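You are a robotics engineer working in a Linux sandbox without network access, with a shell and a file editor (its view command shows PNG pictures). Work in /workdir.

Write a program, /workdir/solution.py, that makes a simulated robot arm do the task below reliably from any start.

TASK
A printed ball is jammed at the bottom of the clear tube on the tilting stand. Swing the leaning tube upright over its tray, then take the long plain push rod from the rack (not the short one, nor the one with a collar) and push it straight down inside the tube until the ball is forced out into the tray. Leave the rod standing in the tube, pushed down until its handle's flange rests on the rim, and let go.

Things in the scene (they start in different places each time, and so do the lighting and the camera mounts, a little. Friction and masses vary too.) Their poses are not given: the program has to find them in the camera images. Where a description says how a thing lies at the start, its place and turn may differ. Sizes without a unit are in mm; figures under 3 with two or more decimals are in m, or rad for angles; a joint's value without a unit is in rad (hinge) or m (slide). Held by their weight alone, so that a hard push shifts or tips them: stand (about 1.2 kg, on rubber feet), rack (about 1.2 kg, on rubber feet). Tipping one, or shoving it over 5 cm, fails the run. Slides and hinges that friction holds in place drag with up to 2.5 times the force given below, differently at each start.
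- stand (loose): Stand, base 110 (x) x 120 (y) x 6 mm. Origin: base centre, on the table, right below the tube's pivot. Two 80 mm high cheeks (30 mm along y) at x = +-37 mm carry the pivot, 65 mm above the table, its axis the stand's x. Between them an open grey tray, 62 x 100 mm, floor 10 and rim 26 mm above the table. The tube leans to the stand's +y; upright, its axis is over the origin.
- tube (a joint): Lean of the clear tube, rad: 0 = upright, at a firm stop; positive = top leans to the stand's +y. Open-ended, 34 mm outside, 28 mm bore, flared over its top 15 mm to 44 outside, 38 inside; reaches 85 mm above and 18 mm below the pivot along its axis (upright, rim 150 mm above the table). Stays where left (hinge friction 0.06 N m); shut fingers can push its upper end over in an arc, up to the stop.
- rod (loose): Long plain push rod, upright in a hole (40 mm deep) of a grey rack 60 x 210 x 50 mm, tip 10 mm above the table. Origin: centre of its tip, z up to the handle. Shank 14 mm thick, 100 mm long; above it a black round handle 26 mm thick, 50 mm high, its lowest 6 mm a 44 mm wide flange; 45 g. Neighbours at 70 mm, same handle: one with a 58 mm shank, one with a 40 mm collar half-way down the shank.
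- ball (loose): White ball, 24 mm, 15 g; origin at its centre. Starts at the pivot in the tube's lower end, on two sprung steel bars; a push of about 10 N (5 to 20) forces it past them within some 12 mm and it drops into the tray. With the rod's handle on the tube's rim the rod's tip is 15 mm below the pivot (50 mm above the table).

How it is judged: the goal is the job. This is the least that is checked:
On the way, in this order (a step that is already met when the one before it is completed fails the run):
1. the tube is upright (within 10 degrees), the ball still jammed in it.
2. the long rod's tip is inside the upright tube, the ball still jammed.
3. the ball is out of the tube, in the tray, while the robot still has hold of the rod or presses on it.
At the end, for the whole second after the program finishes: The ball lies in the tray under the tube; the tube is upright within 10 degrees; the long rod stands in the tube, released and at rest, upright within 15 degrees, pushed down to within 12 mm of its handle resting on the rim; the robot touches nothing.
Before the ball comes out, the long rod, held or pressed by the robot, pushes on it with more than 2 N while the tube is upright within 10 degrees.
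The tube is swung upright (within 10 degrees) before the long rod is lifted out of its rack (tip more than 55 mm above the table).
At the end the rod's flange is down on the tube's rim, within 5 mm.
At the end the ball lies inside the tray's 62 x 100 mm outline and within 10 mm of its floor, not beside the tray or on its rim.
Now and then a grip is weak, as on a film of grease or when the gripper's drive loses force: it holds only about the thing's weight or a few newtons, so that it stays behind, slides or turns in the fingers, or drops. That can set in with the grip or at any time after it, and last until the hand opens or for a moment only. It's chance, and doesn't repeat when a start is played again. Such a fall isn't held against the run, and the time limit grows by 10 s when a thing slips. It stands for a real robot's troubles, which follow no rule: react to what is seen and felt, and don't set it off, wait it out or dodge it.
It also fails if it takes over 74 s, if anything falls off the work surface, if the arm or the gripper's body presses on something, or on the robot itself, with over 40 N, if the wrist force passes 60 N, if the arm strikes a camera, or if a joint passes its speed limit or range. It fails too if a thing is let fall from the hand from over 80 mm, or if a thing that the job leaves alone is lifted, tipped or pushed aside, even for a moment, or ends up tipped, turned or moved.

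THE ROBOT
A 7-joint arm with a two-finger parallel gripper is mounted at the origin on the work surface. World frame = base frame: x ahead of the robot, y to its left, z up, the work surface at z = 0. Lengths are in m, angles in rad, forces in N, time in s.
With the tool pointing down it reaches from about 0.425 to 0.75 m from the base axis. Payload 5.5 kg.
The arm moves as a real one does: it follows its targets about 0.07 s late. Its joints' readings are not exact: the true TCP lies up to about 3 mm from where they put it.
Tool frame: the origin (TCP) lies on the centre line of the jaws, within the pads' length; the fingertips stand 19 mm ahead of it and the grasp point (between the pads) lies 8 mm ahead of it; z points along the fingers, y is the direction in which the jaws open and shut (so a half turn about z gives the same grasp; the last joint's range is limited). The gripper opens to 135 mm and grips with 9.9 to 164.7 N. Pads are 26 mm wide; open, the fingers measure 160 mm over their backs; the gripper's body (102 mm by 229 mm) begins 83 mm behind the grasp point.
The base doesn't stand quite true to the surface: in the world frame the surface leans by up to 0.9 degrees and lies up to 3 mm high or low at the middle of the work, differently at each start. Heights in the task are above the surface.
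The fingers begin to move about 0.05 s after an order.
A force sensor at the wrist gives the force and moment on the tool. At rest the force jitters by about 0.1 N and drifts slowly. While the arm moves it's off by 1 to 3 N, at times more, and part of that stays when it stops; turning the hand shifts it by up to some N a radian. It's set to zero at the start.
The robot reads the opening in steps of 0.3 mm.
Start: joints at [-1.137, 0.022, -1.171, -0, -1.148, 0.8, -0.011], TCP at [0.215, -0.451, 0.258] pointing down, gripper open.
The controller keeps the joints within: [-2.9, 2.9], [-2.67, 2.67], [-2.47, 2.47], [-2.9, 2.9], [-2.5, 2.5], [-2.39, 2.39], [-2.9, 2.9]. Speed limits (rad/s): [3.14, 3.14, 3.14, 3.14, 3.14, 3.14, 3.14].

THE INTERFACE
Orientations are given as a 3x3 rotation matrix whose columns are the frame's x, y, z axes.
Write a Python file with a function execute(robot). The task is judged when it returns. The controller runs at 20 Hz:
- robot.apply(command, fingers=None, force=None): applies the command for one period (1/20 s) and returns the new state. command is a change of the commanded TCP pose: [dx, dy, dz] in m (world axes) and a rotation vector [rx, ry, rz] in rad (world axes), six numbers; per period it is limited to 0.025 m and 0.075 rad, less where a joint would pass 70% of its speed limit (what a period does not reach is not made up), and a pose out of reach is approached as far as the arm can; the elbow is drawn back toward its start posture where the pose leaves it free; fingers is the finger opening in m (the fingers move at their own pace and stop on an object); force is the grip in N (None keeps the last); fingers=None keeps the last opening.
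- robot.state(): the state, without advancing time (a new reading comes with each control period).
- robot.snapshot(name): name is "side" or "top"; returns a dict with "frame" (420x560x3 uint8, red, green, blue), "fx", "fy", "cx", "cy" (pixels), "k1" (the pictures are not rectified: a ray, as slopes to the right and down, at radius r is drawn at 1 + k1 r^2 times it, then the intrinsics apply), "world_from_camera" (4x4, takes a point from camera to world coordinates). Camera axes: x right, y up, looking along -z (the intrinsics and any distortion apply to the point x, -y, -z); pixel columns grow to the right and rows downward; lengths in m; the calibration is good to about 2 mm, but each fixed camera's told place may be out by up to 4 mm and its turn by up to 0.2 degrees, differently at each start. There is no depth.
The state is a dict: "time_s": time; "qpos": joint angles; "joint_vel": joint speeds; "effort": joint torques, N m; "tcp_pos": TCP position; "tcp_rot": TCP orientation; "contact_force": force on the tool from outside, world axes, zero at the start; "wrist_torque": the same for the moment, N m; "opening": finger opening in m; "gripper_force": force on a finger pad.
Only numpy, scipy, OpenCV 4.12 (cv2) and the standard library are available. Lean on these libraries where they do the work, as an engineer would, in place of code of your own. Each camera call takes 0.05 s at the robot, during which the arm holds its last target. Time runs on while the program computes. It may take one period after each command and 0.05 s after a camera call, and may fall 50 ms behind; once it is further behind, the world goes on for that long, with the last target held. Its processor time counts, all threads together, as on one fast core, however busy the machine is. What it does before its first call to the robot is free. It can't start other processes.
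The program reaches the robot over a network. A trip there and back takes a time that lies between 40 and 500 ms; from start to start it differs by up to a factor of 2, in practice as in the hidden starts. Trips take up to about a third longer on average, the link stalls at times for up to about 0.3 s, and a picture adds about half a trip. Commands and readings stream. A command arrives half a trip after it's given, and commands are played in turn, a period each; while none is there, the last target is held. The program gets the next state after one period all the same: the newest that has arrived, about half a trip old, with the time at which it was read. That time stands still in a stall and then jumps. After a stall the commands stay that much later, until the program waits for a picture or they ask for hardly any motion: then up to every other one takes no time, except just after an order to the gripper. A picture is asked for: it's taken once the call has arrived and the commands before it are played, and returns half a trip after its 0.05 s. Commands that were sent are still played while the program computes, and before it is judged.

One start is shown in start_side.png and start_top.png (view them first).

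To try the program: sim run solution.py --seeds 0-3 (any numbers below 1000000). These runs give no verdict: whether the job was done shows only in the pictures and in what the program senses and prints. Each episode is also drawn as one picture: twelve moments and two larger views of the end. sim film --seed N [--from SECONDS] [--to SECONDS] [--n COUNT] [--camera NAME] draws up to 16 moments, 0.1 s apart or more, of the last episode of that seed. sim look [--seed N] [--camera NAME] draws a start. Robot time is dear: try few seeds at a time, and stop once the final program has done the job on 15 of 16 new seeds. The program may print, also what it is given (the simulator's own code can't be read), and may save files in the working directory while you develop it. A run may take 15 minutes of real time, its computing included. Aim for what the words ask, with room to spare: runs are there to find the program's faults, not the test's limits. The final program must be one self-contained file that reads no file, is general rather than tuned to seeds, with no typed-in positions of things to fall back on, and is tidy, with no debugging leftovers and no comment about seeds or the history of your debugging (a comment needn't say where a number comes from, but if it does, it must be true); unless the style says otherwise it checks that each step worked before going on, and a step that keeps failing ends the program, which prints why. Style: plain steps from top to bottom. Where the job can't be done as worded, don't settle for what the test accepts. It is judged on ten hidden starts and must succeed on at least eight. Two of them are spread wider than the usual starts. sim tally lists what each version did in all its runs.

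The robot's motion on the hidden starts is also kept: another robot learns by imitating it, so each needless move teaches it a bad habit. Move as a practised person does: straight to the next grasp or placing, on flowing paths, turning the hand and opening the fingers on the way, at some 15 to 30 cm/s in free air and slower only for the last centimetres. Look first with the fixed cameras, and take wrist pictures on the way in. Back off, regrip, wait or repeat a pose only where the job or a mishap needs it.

```bash
cd /workdir; ls -la; sim --help; nproc; python3 -V
```

View /workdir/start_side.png

View /workdir/start_top.png

```text
total 584
drwxr-xr-x  3 agent agent   4096 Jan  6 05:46 .
drwxr-xr-x 23 root  root    4096 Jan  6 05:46 ..
drwxr-xr-x  2 agent agent   4096 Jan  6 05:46 pics
-rw-r--r--  1 agent agent 315309 Jan  1  1970 start_side.png
-rw-r--r--  1 agent agent 269544 Jan  1  1970 start_top.png
usage: sim [-h] {run,look,film,tally} ...

positional arguments:
  {run,look,film,tally}

options:
  -h, --help            show this help message and exit
4
Python 3.13.15
```

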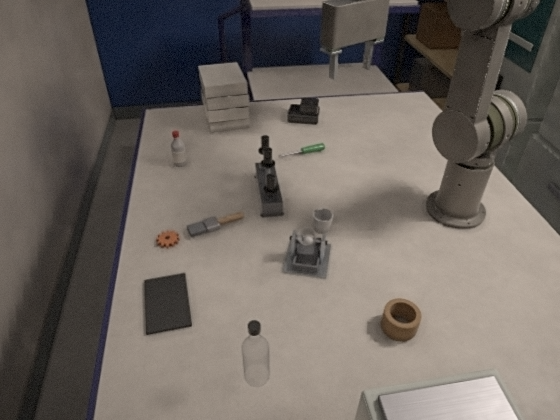

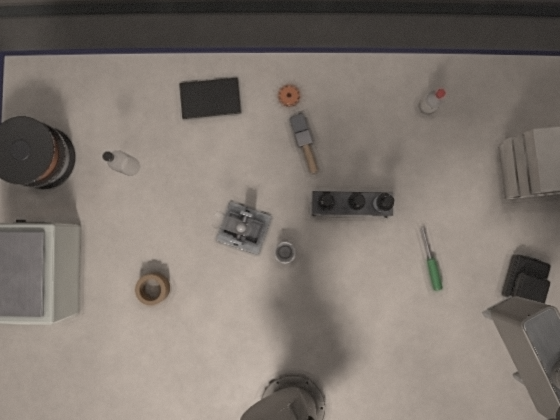

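```bash
cd /workdir; for c in run look film tally; do sim $c --help; done; ls pics; python3 -c "
import cv2,scipy,numpy;print(cv2.__version__,scipy.__version__,numpy.__version__)
a=cv2.imread('start_side.png')[110:300,220:380];b=cv2.imread('start_top.png')[160:290,200:410]
cv2.imwrite('/tmp/a.png',cv2.resize(a,None,fx=6,fy=6,interpolation=cv2.INTER_CUBIC))
cv2.imwrite('/tmp/b.png',cv2.resize(b,None,fx=6,fy=6,interpolation=cv2.INTER_CUBIC))"; pip list 2>/dev/null
```

View /tmp/a.png

View /tmp/b.png

```text
usage: sim run [-h] [--seeds SEEDS] [--film] program

positional arguments:
  program

options:
  -h, --help     show this help message and exit
  --seeds SEEDS
  --film
usage: sim look [-h] [--seed SEED] [--camera CAMERA]

options:
  -h, --help       show this help message and exit
  --seed SEED
  --camera CAMERA
usage: sim film [-h] [--seed SEED] [--from START] [--to STOP] [--n N]
                [--camera CAMERA]

options:
  -h, --help       show this help message and exit
  --seed SEED
  --from START
  --to STOP
  --n N
  --camera CAMERA
usage: sim tally [-h] [program]

positional arguments:
  program

options:
  -h, --help  show this help message and exit
4.12.0 1.16.1 2.3.5
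```

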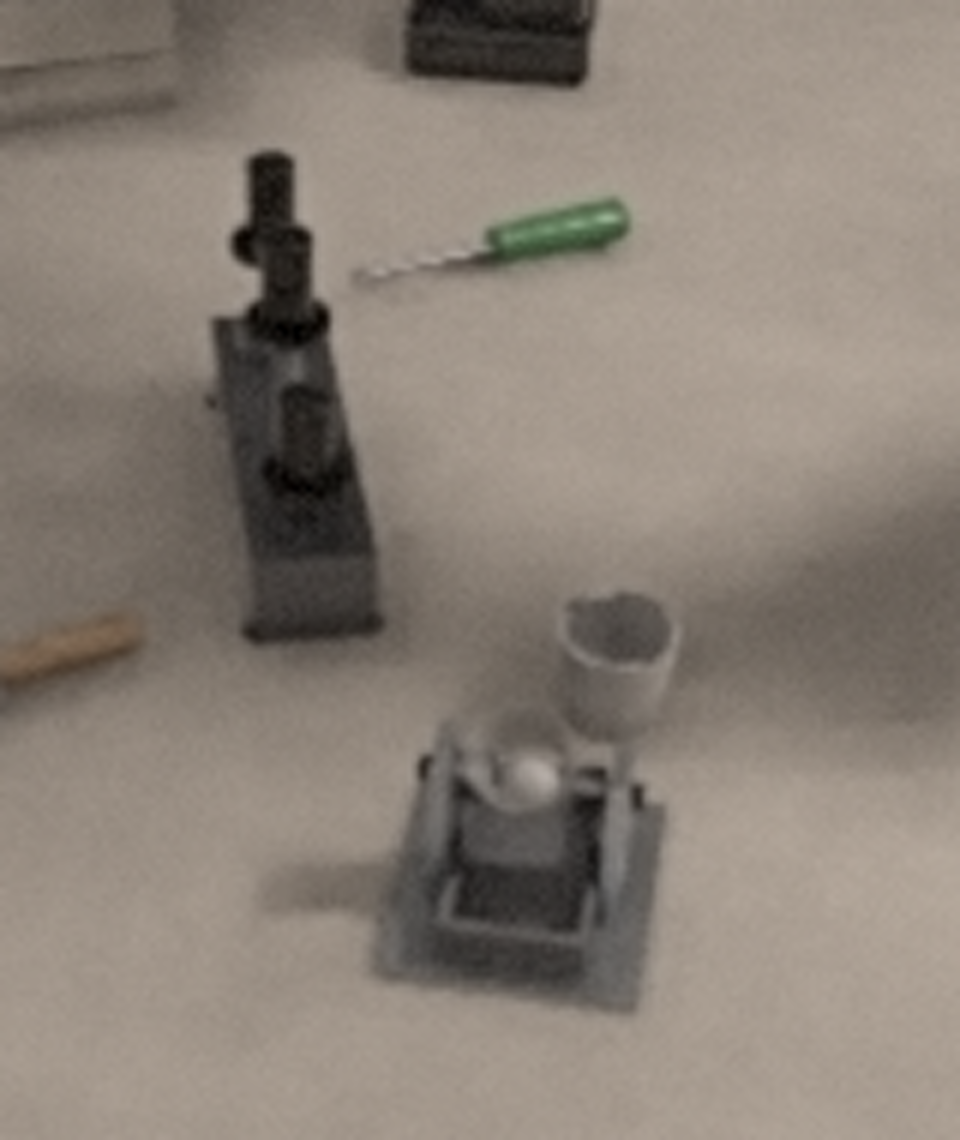

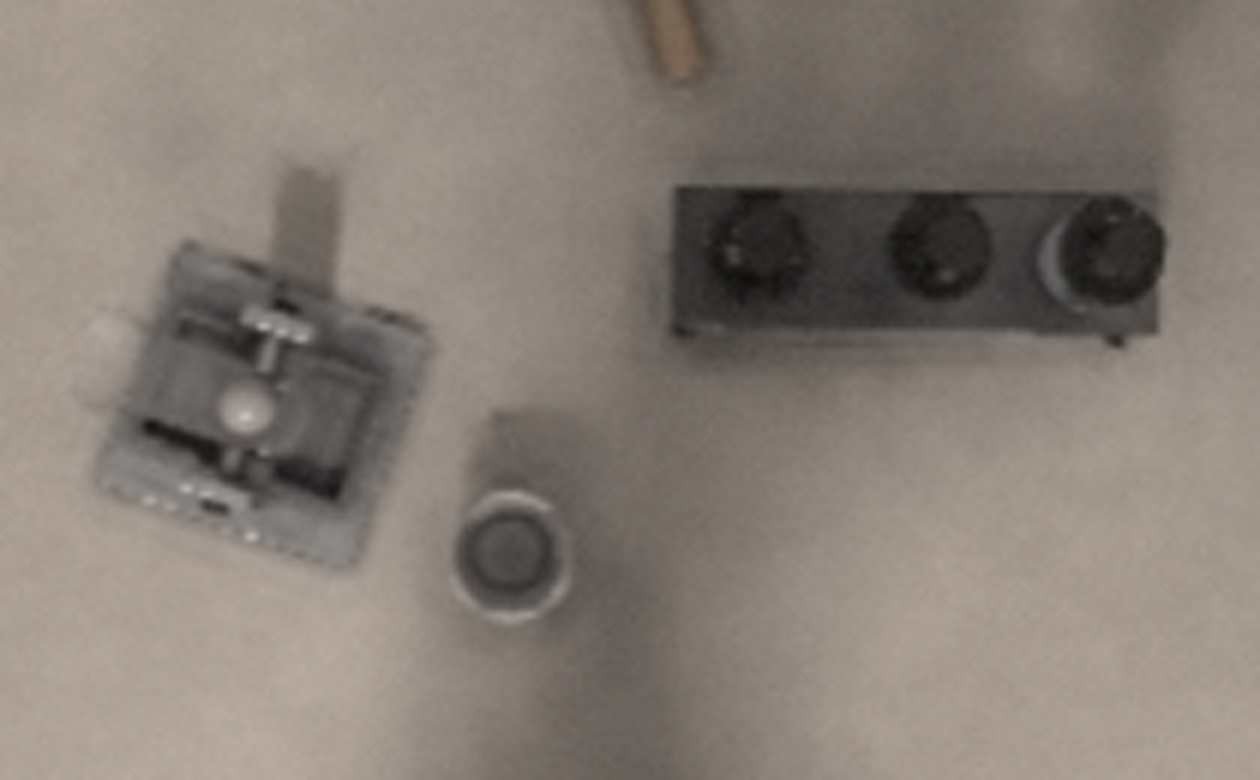

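```bash
cd /workdir; mkdir -p data; cat > grab.py <<'E'
import numpy as np, pickle, time, os
def execute(robot):
    s=robot.state()
    d={'state':s}
    for n in('top','side'):
        d[n]=robot.snapshot(n)
    print(robot.state())
    k=len(os.listdir('data'))
    pickle.dump(d,open('data/%d.pkl'%time.time_ns(),'wb'))
    print({n:{k:v for k,v in d[n].items() if k!='frame'} for n in('top','side')})
E
time sim run grab.py --seeds 0-1; ls data pics; time sim look --seed 2; sim look --seed 2 --camera top; ls pics
```

```text
seed 0: ran (1.58 s)
  peaks (forces smoothed over 0.04 s; joint_speed as a share of its limit): {'wrist_N': 0.05, 'joint_speed': 0.0}
  printed:
    {'time_s': 0.2583, 'qpos': array([-1.13739646e+00,  2.29775304e-02, -1.17157424e+00,  7.50607714e-05,
           -1.14815270e+00,  8.00201501e-01, -1.14063173e-02]), 'joint_vel': array([-4.87295946e-04,  1.37624242e-07,  5.43175818e-05, -8.36018759e-04,
            7.61820577e-04,  1.04790224e-03,  3.12085960e-06]), 'effort': array([-8.75591758e-02, -5.54348385e+01,  3.95865693e+01, -2.30661466e+00,
            4.19231607e+00, -8.06205515e-03,  2.70830325e-02]), 'tcp_pos': array([ 0.21502091, -0.45102948,  0.25696097]), 'tcp_rot': array([[-4.30307544e-01,  9.02682214e-01, -4.88217067e-04],
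           [ 9.02681392e-01,  4.30307813e-01,  1.22119649e-03],
           [ 1.31243597e-03,  8.47856016e-05, -9.99999135e-01]]), 'contact_force': array([-0.03125037,  0.08828666,  0.03858921]), 'wrist_torque': array([-0.00766091, -0.00471663,  0.01133975]), 'gripper_force': 0.0, 'opening': 0.135042}
    {'top': {'fx': 465.83727735848623, 'fy': 465.83727735848623, 'cx': 287.94802780150894, 'cy': 212.37892547276044, 'k1': -0.055590857934491665, 'world_from_camera': array([[-0.00592922,  0.99641342, -0.08441051,  0.43025669],
           [-0.99996401, -0.00642017, -0.00554596, -0.00472714],
           [-0.006068  ,  0.08437459,  0.99641563,  1.20723068],
           [ 0.        ,  0.        ,  0.        ,  1.        ]])}, 'side': {'fx': 436.61129078977484, 'fy': 436.61129078977484, 'cx': 278.83237497507827, 'cy': 211.1569247536612, 'k1': -0.06245637172609879, 'world_from_camera': array([[-0.98754029, -0.08441076,  0.13281191,  0.68077654],
           [ 0.15641967, -0.61896179,  0.76968772,  0.88184902],
           [ 0.01723557,  0.78087203,  0.62445321,  0.78435604],
           [ 0.        ,  0.        ,  0.        ,  1.        ]])}}
seed 1: ran (1.59 s)
  peaks (forces smoothed over 0.04 s; joint_speed as a share of its limit): {'wrist_N': 0.05, 'joint_speed': 0.0}
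  printed:
    {'time_s': 0.2583, 'qpos': array([-1.13740603e+00,  2.29768586e-02, -1.17157493e+00,  6.65484493e-05,
           -1.14815156e+00,  8.00201120e-01, -1.14004561e-02]), 'joint_vel': array([ 2.62233620e-04,  5.31772417e-04,  1.09444383e-04, -1.48669538e-05,
            9.44027986e-04,  1.28605015e-03, -3.37252706e-04]), 'effort': array([ 3.97137106e-01, -5.55908132e+01,  3.96277838e+01, -2.09565303e+00,
            6.24161914e+00, -4.57780374e-02,  7.18866451e-03]), 'tcp_pos': array([ 0.21501297, -0.4510337 ,  0.2569612 ]), 'tcp_rot': array([[-4.30290788e-01,  9.02690198e-01, -4.94756171e-04],
           [ 9.02689381e-01,  4.30291066e-01,  1.21651585e-03],
           [ 1.31102609e-03,  7.68444213e-05, -9.99999138e-01]]), 'contact_force': array([-0.06656566,  0.05992398, -0.06946512]), 'wrist_torque': array([ 0.00911352, -0.00250647, -0.01243479]), 'gripper_force': 0.0, 'opening': 0.135042}
    {'top': {'fx': 465.83727735848623, 'fy': 465.83727735848623, 'cx': 287.94802780150894, 'cy': 212.37892547276044, 'k1': -0.055590857934491665, 'world_from_camera': array([[-2.01945352e-02,  9.96445182e-01, -8.17874076e-02,
             4.30168658e-01],
           [-9.99796050e-01, -2.01431330e-02,  1.45362981e-03,
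             1.61798167e-02],
           [-1.98992213e-04,  8.18000824e-02,  9.96648738e-01,
             1.22836742e+00],
           [ 0.00000000e+00,  0.00000000e+00,  0.00000000e+00,
             1.00000000e+00]])}, 'side': {'fx': 436.61129078977484, 'fy': 436.61129078977484, 'cx': 278.83237497507827, 'cy': 211.1569247536612, 'k1': -0.06245637172609879, 'world_from_camera': array([[-0.98247689, -0.12034939,  0.14232071,  0.68986489],
           [ 0.18629676, -0.61067363,  0.76965657,  0.90355178],
           [-0.00571619,  0.78268368,  0.62239343,  0.78570709],
           [ 0.        ,  0.        ,  0.        ,  1.        ]])}}
2 run
data:
1799214453765636681.pkl
1799214453964721966.pkl

pics:
picture: /workdir/pics/look_1.png
picture: /workdir/pics/look_2.png
look_1.png
look_2.png

real	0m5.523s
user	0m0.035s
sys	0m0.004s

real	0m2.974s
user	0m0.035s
sys	0m0.011s
```

```bash
cd /workdir; rm data/*; sed -i '/print/d' grab.py; sed -i 's/    k=len.*//' grab.py; time sim run grab.py --seeds 0-23 | tail -5; ls data | wc -l; ls pics
cat > mont.py <<'E'
import pickle,glob,cv2,numpy as np
D=[pickle.load(open(f,'rb')) for f in sorted(glob.glob('data/*.pkl'))]
for n in('top','side'):
  for k in range(0,len(D),12):
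    ims=[d[n]['frame'][...,::-1] for d in D[k:k+12]]
    cv2.imwrite(f'/tmp/{n}{k}.png',np.vstack([np.hstack(ims[i:i+3]) for i in range(0,12,3)]))
E
python3 mont.py
```

View /tmp/top0.png

View /tmp/side0.png

View /workdir/pics/look_1.png

```text
seed 22: ran (1.54 s)
  peaks (forces smoothed over 0.04 s; joint_speed as a share of its limit): {'wrist_N': 0.04, 'joint_speed': 0.0}
seed 23: ran (1.58 s)
  peaks (forces smoothed over 0.04 s; joint_speed as a share of its limit): {'wrist_N': 0.03, 'joint_speed': 0.0}
24 run
24
look_1.png
look_2.png

real	0m37.704s
user	0m0.056s
sys	0m0.012s
```

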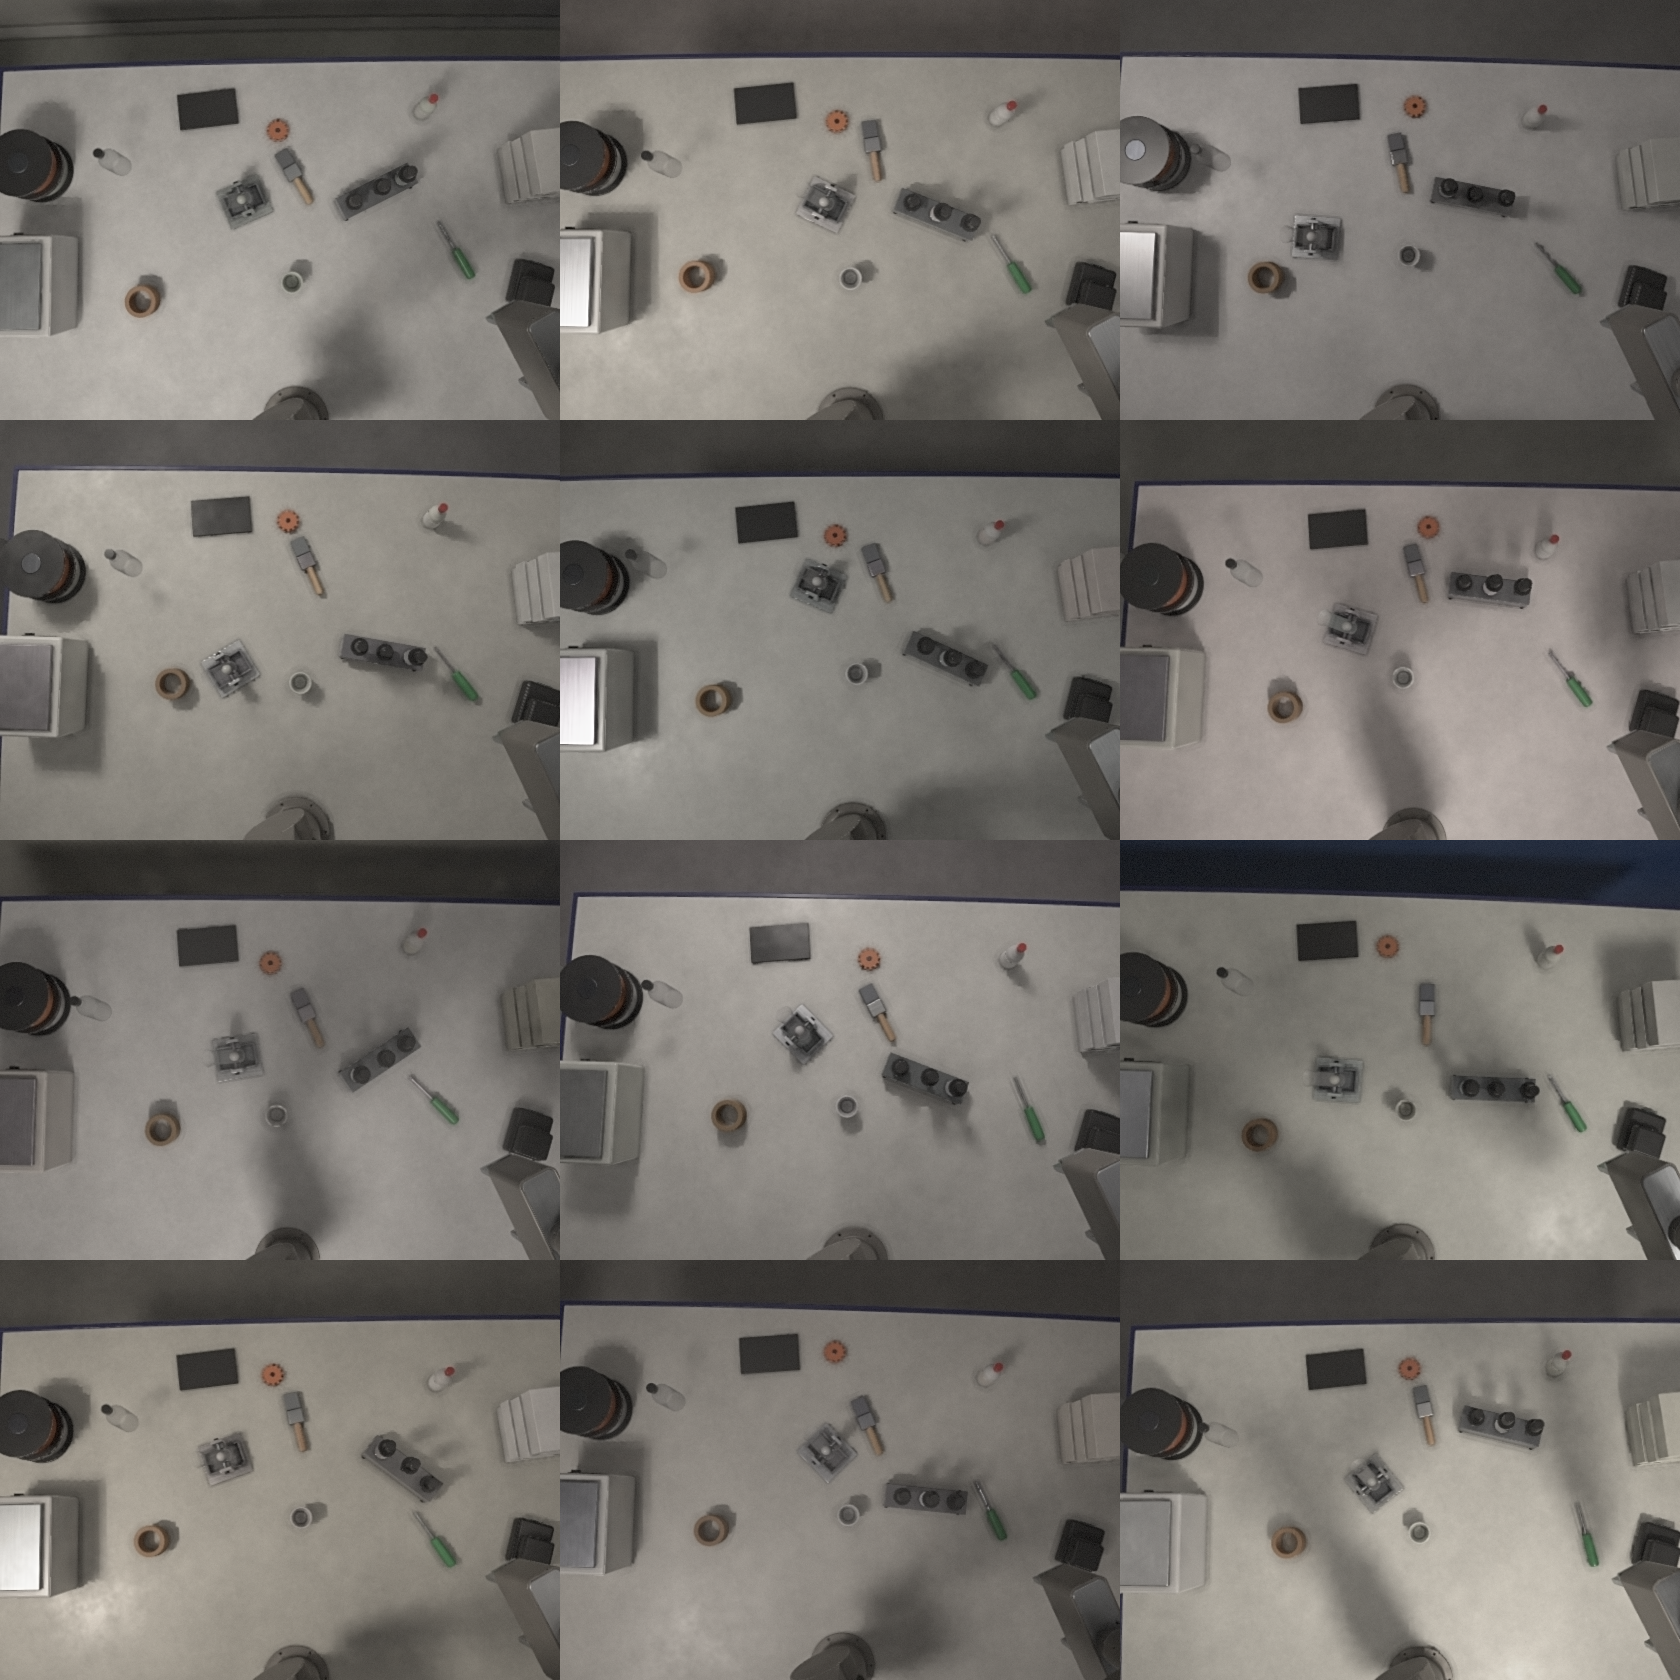

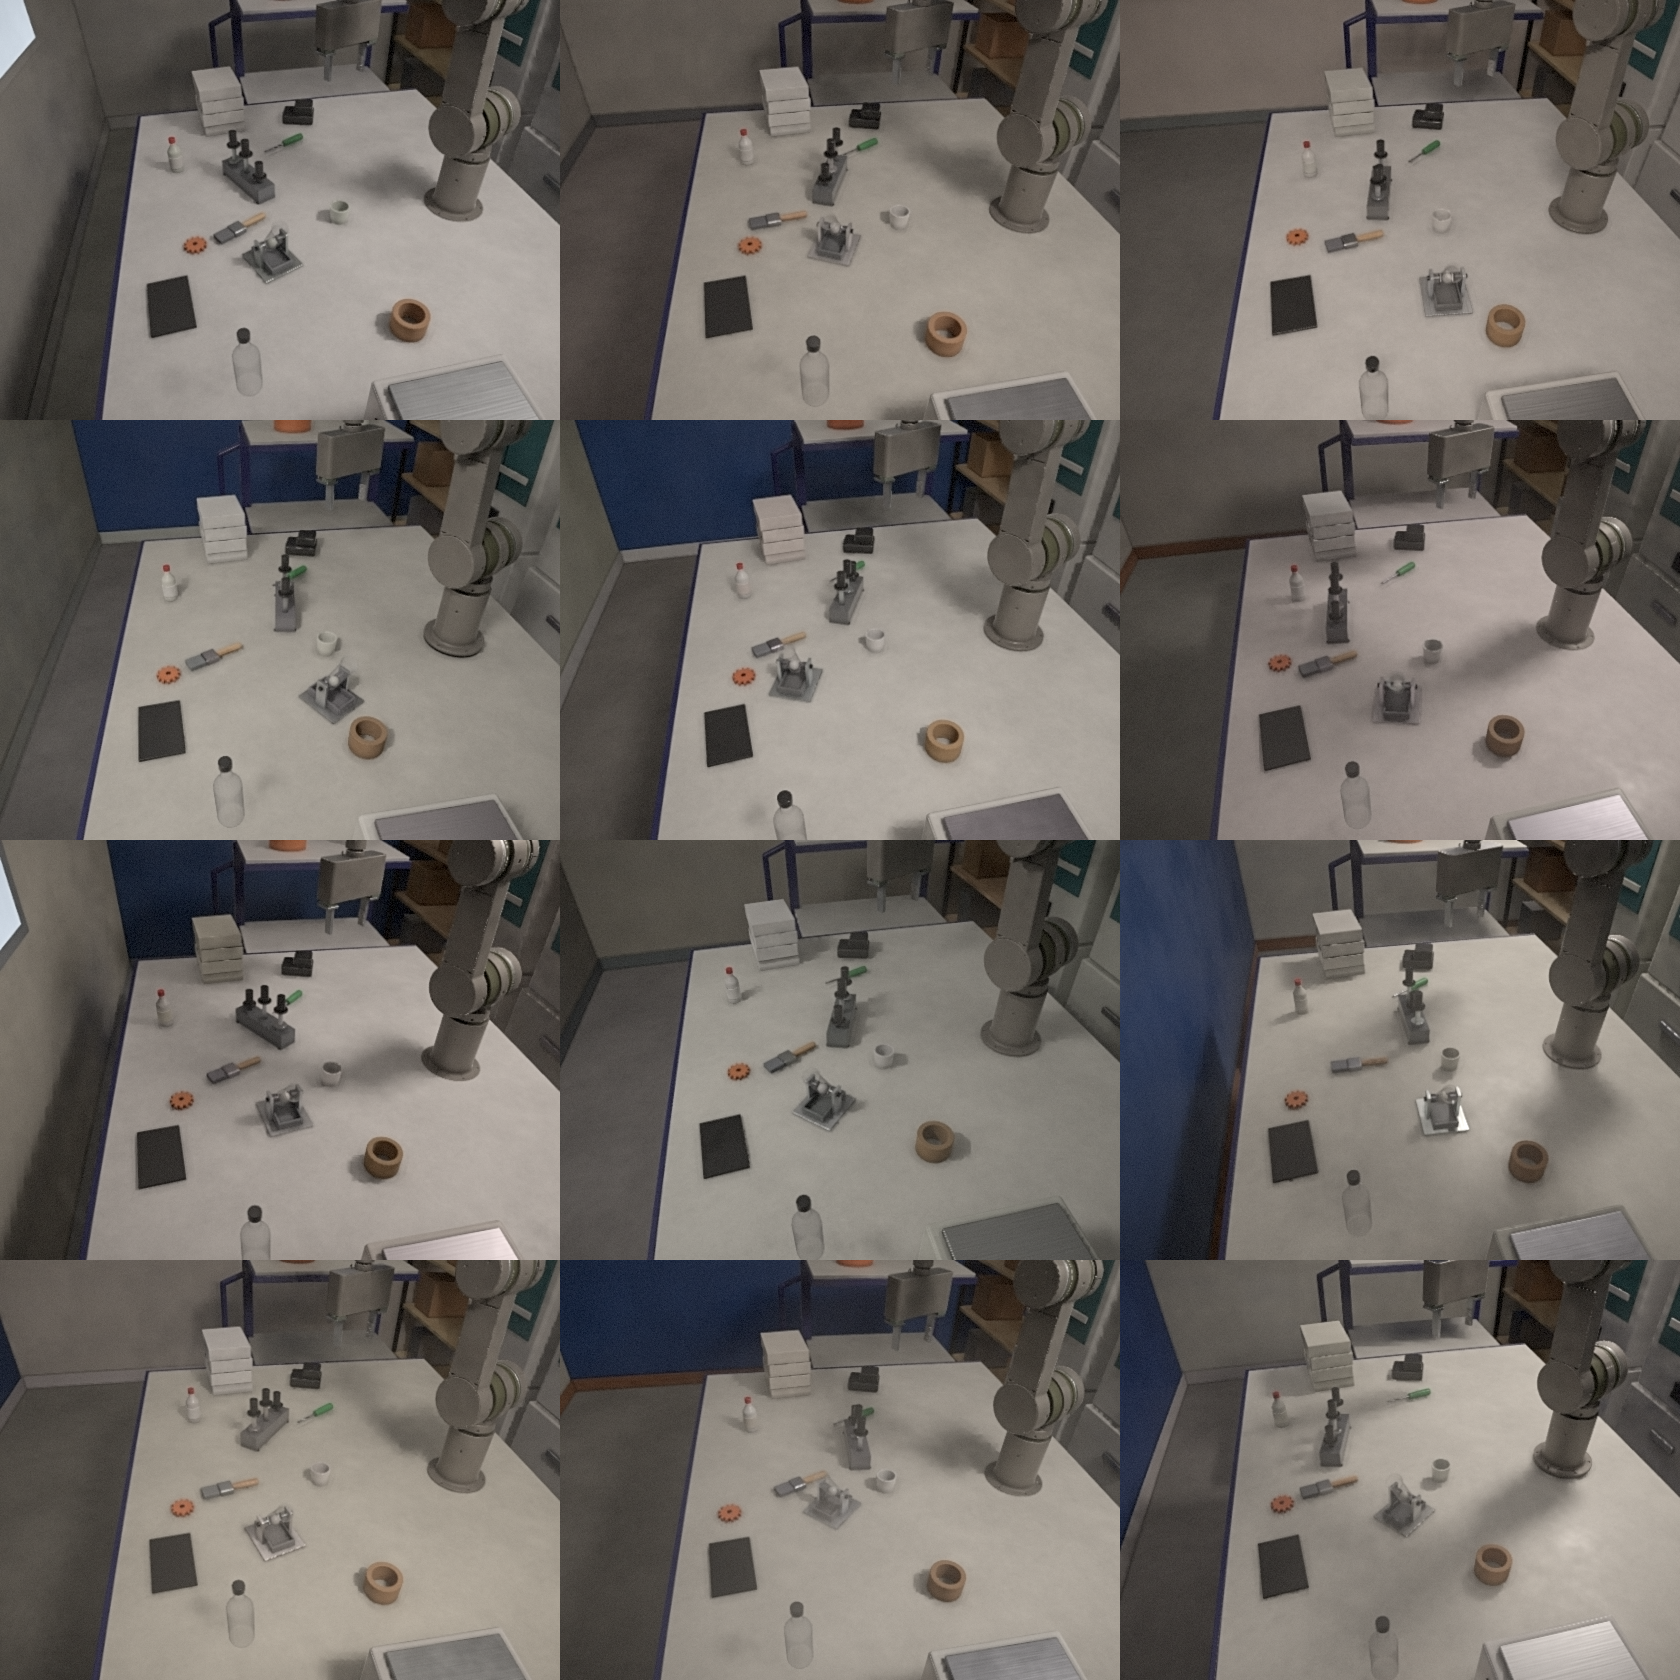

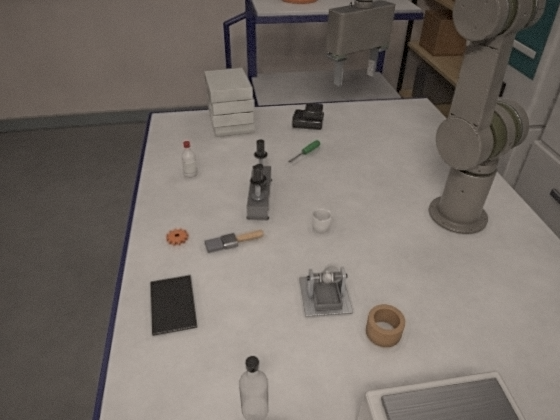

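```bash
cd /workdir; cat > cam.py <<'E'
import pickle,glob,cv2,numpy as np
D=[pickle.load(open(f,'rb')) for f in sorted(glob.glob('data/*.pkl'))]
def proj(c,P):
    T=c['world_from_camera'];q=(np.asarray(P)-T[:3,3])@T[:3,:3]
    x=q[...,0]/-q[...,2];y=q[...,1]/q[...,2];s=1+c['k1']*(x*x+y*y)
    return np.stack([c['cx']+c['fx']*x*s,c['cy']+c['fy']*y*s],-1)
def back(c,uv,z):
    T=c['world_from_camera'];xd=np.array([(uv[0]-c['cx'])/c['fx'],(uv[1]-c['cy'])/c['fy']]);x=xd
    for _ in range(5):x=xd/(1+c['k1']*x@x) if 0 else xd/(1+c['k1']*(x@x))
    d=T[:3,:3]@[x[0],-x[1],-1];return T[:3,3]+d*(z-T[2,3])/d[2]
def crop(c,P,h,s,norm=True):
    u,v=proj(c,P);M=np.array([[s,0,-(u-h)*s],[0,s,-(v-h)*s]])
    im=cv2.warpAffine(c['frame'][...,::-1],M,(2*h*s,2*h*s),flags=cv2.INTER_CUBIC)
    if norm: im=np.clip(im*(235/np.percentile(im,99)),0,255).astype('u1')
    return im
E
cat > z.py <<'E'
from cam import *
S=[(243,201),(265,203),(195,236),(229,247),(258,163),(228,207),(235,217),(241,190),(216,239),(223,196),(267,190),(252,221)]
R=[(380,190),(380,212),(355,195),(384,232),(390,237),(372,165),(382,218),(367,237),(375,246),(405,205),(368,236),(384,162)]
for nm,L,h,s in(('S',S,42,5),('R',R,52,4)):
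  o=[]
  for d,uv in zip(D,L):
    P=back(d['top'],uv,.065);print(nm,P)
    o.append(np.hstack([crop(d[n],P,h,s) for n in('top','side')]))
  for k in (0,6):cv2.imwrite(f'/tmp/{nm}{k}.png',np.vstack([np.hstack(o[k+i:k+i+2]) for i in(0,2,4)]))
E
python3 z.py
```

View /tmp/S0.png

View /tmp/S6.png

View /tmp/R0.png

View /tmp/R6.png

```text
S [0.55659644 0.12680079 0.065     ]
S [0.55059663 0.0580859  0.065     ]
S [0.46533277 0.23424416 0.065     ]
S [0.41622707 0.17405787 0.065     ]
S [0.64074599 0.07847691 0.065     ]
S [0.54261239 0.17293612 0.065     ]
S [0.51789147 0.13180474 0.065     ]
S [0.57449262 0.14393641 0.065     ]
S [0.45336716 0.1732774  0.065     ]
S [0.57826156 0.17155292 0.065     ]
S [0.55943233 0.0524359  0.065     ]
S [0.50295553 0.11442974 0.065     ]
R [ 0.57755154 -0.21871572  0.065     ]
R [ 0.52649548 -0.22513468  0.065     ]
R [ 0.57524404 -0.16587126  0.065     ]
R [ 0.46251681 -0.21185029  0.065     ]
R [ 0.45062697 -0.24703702  0.065     ]
R [ 0.65450914 -0.19144014  0.065     ]
R [ 0.51973297 -0.23445607  0.065     ]
R [ 0.4658489  -0.17064613  0.065     ]
R [ 0.44534333 -0.22235903  0.065     ]
R [ 0.54380162 -0.28743462  0.065     ]
R [ 0.44961987 -0.205331    0.065     ]
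R [ 0.65129104 -0.22187046  0.065     ]
```

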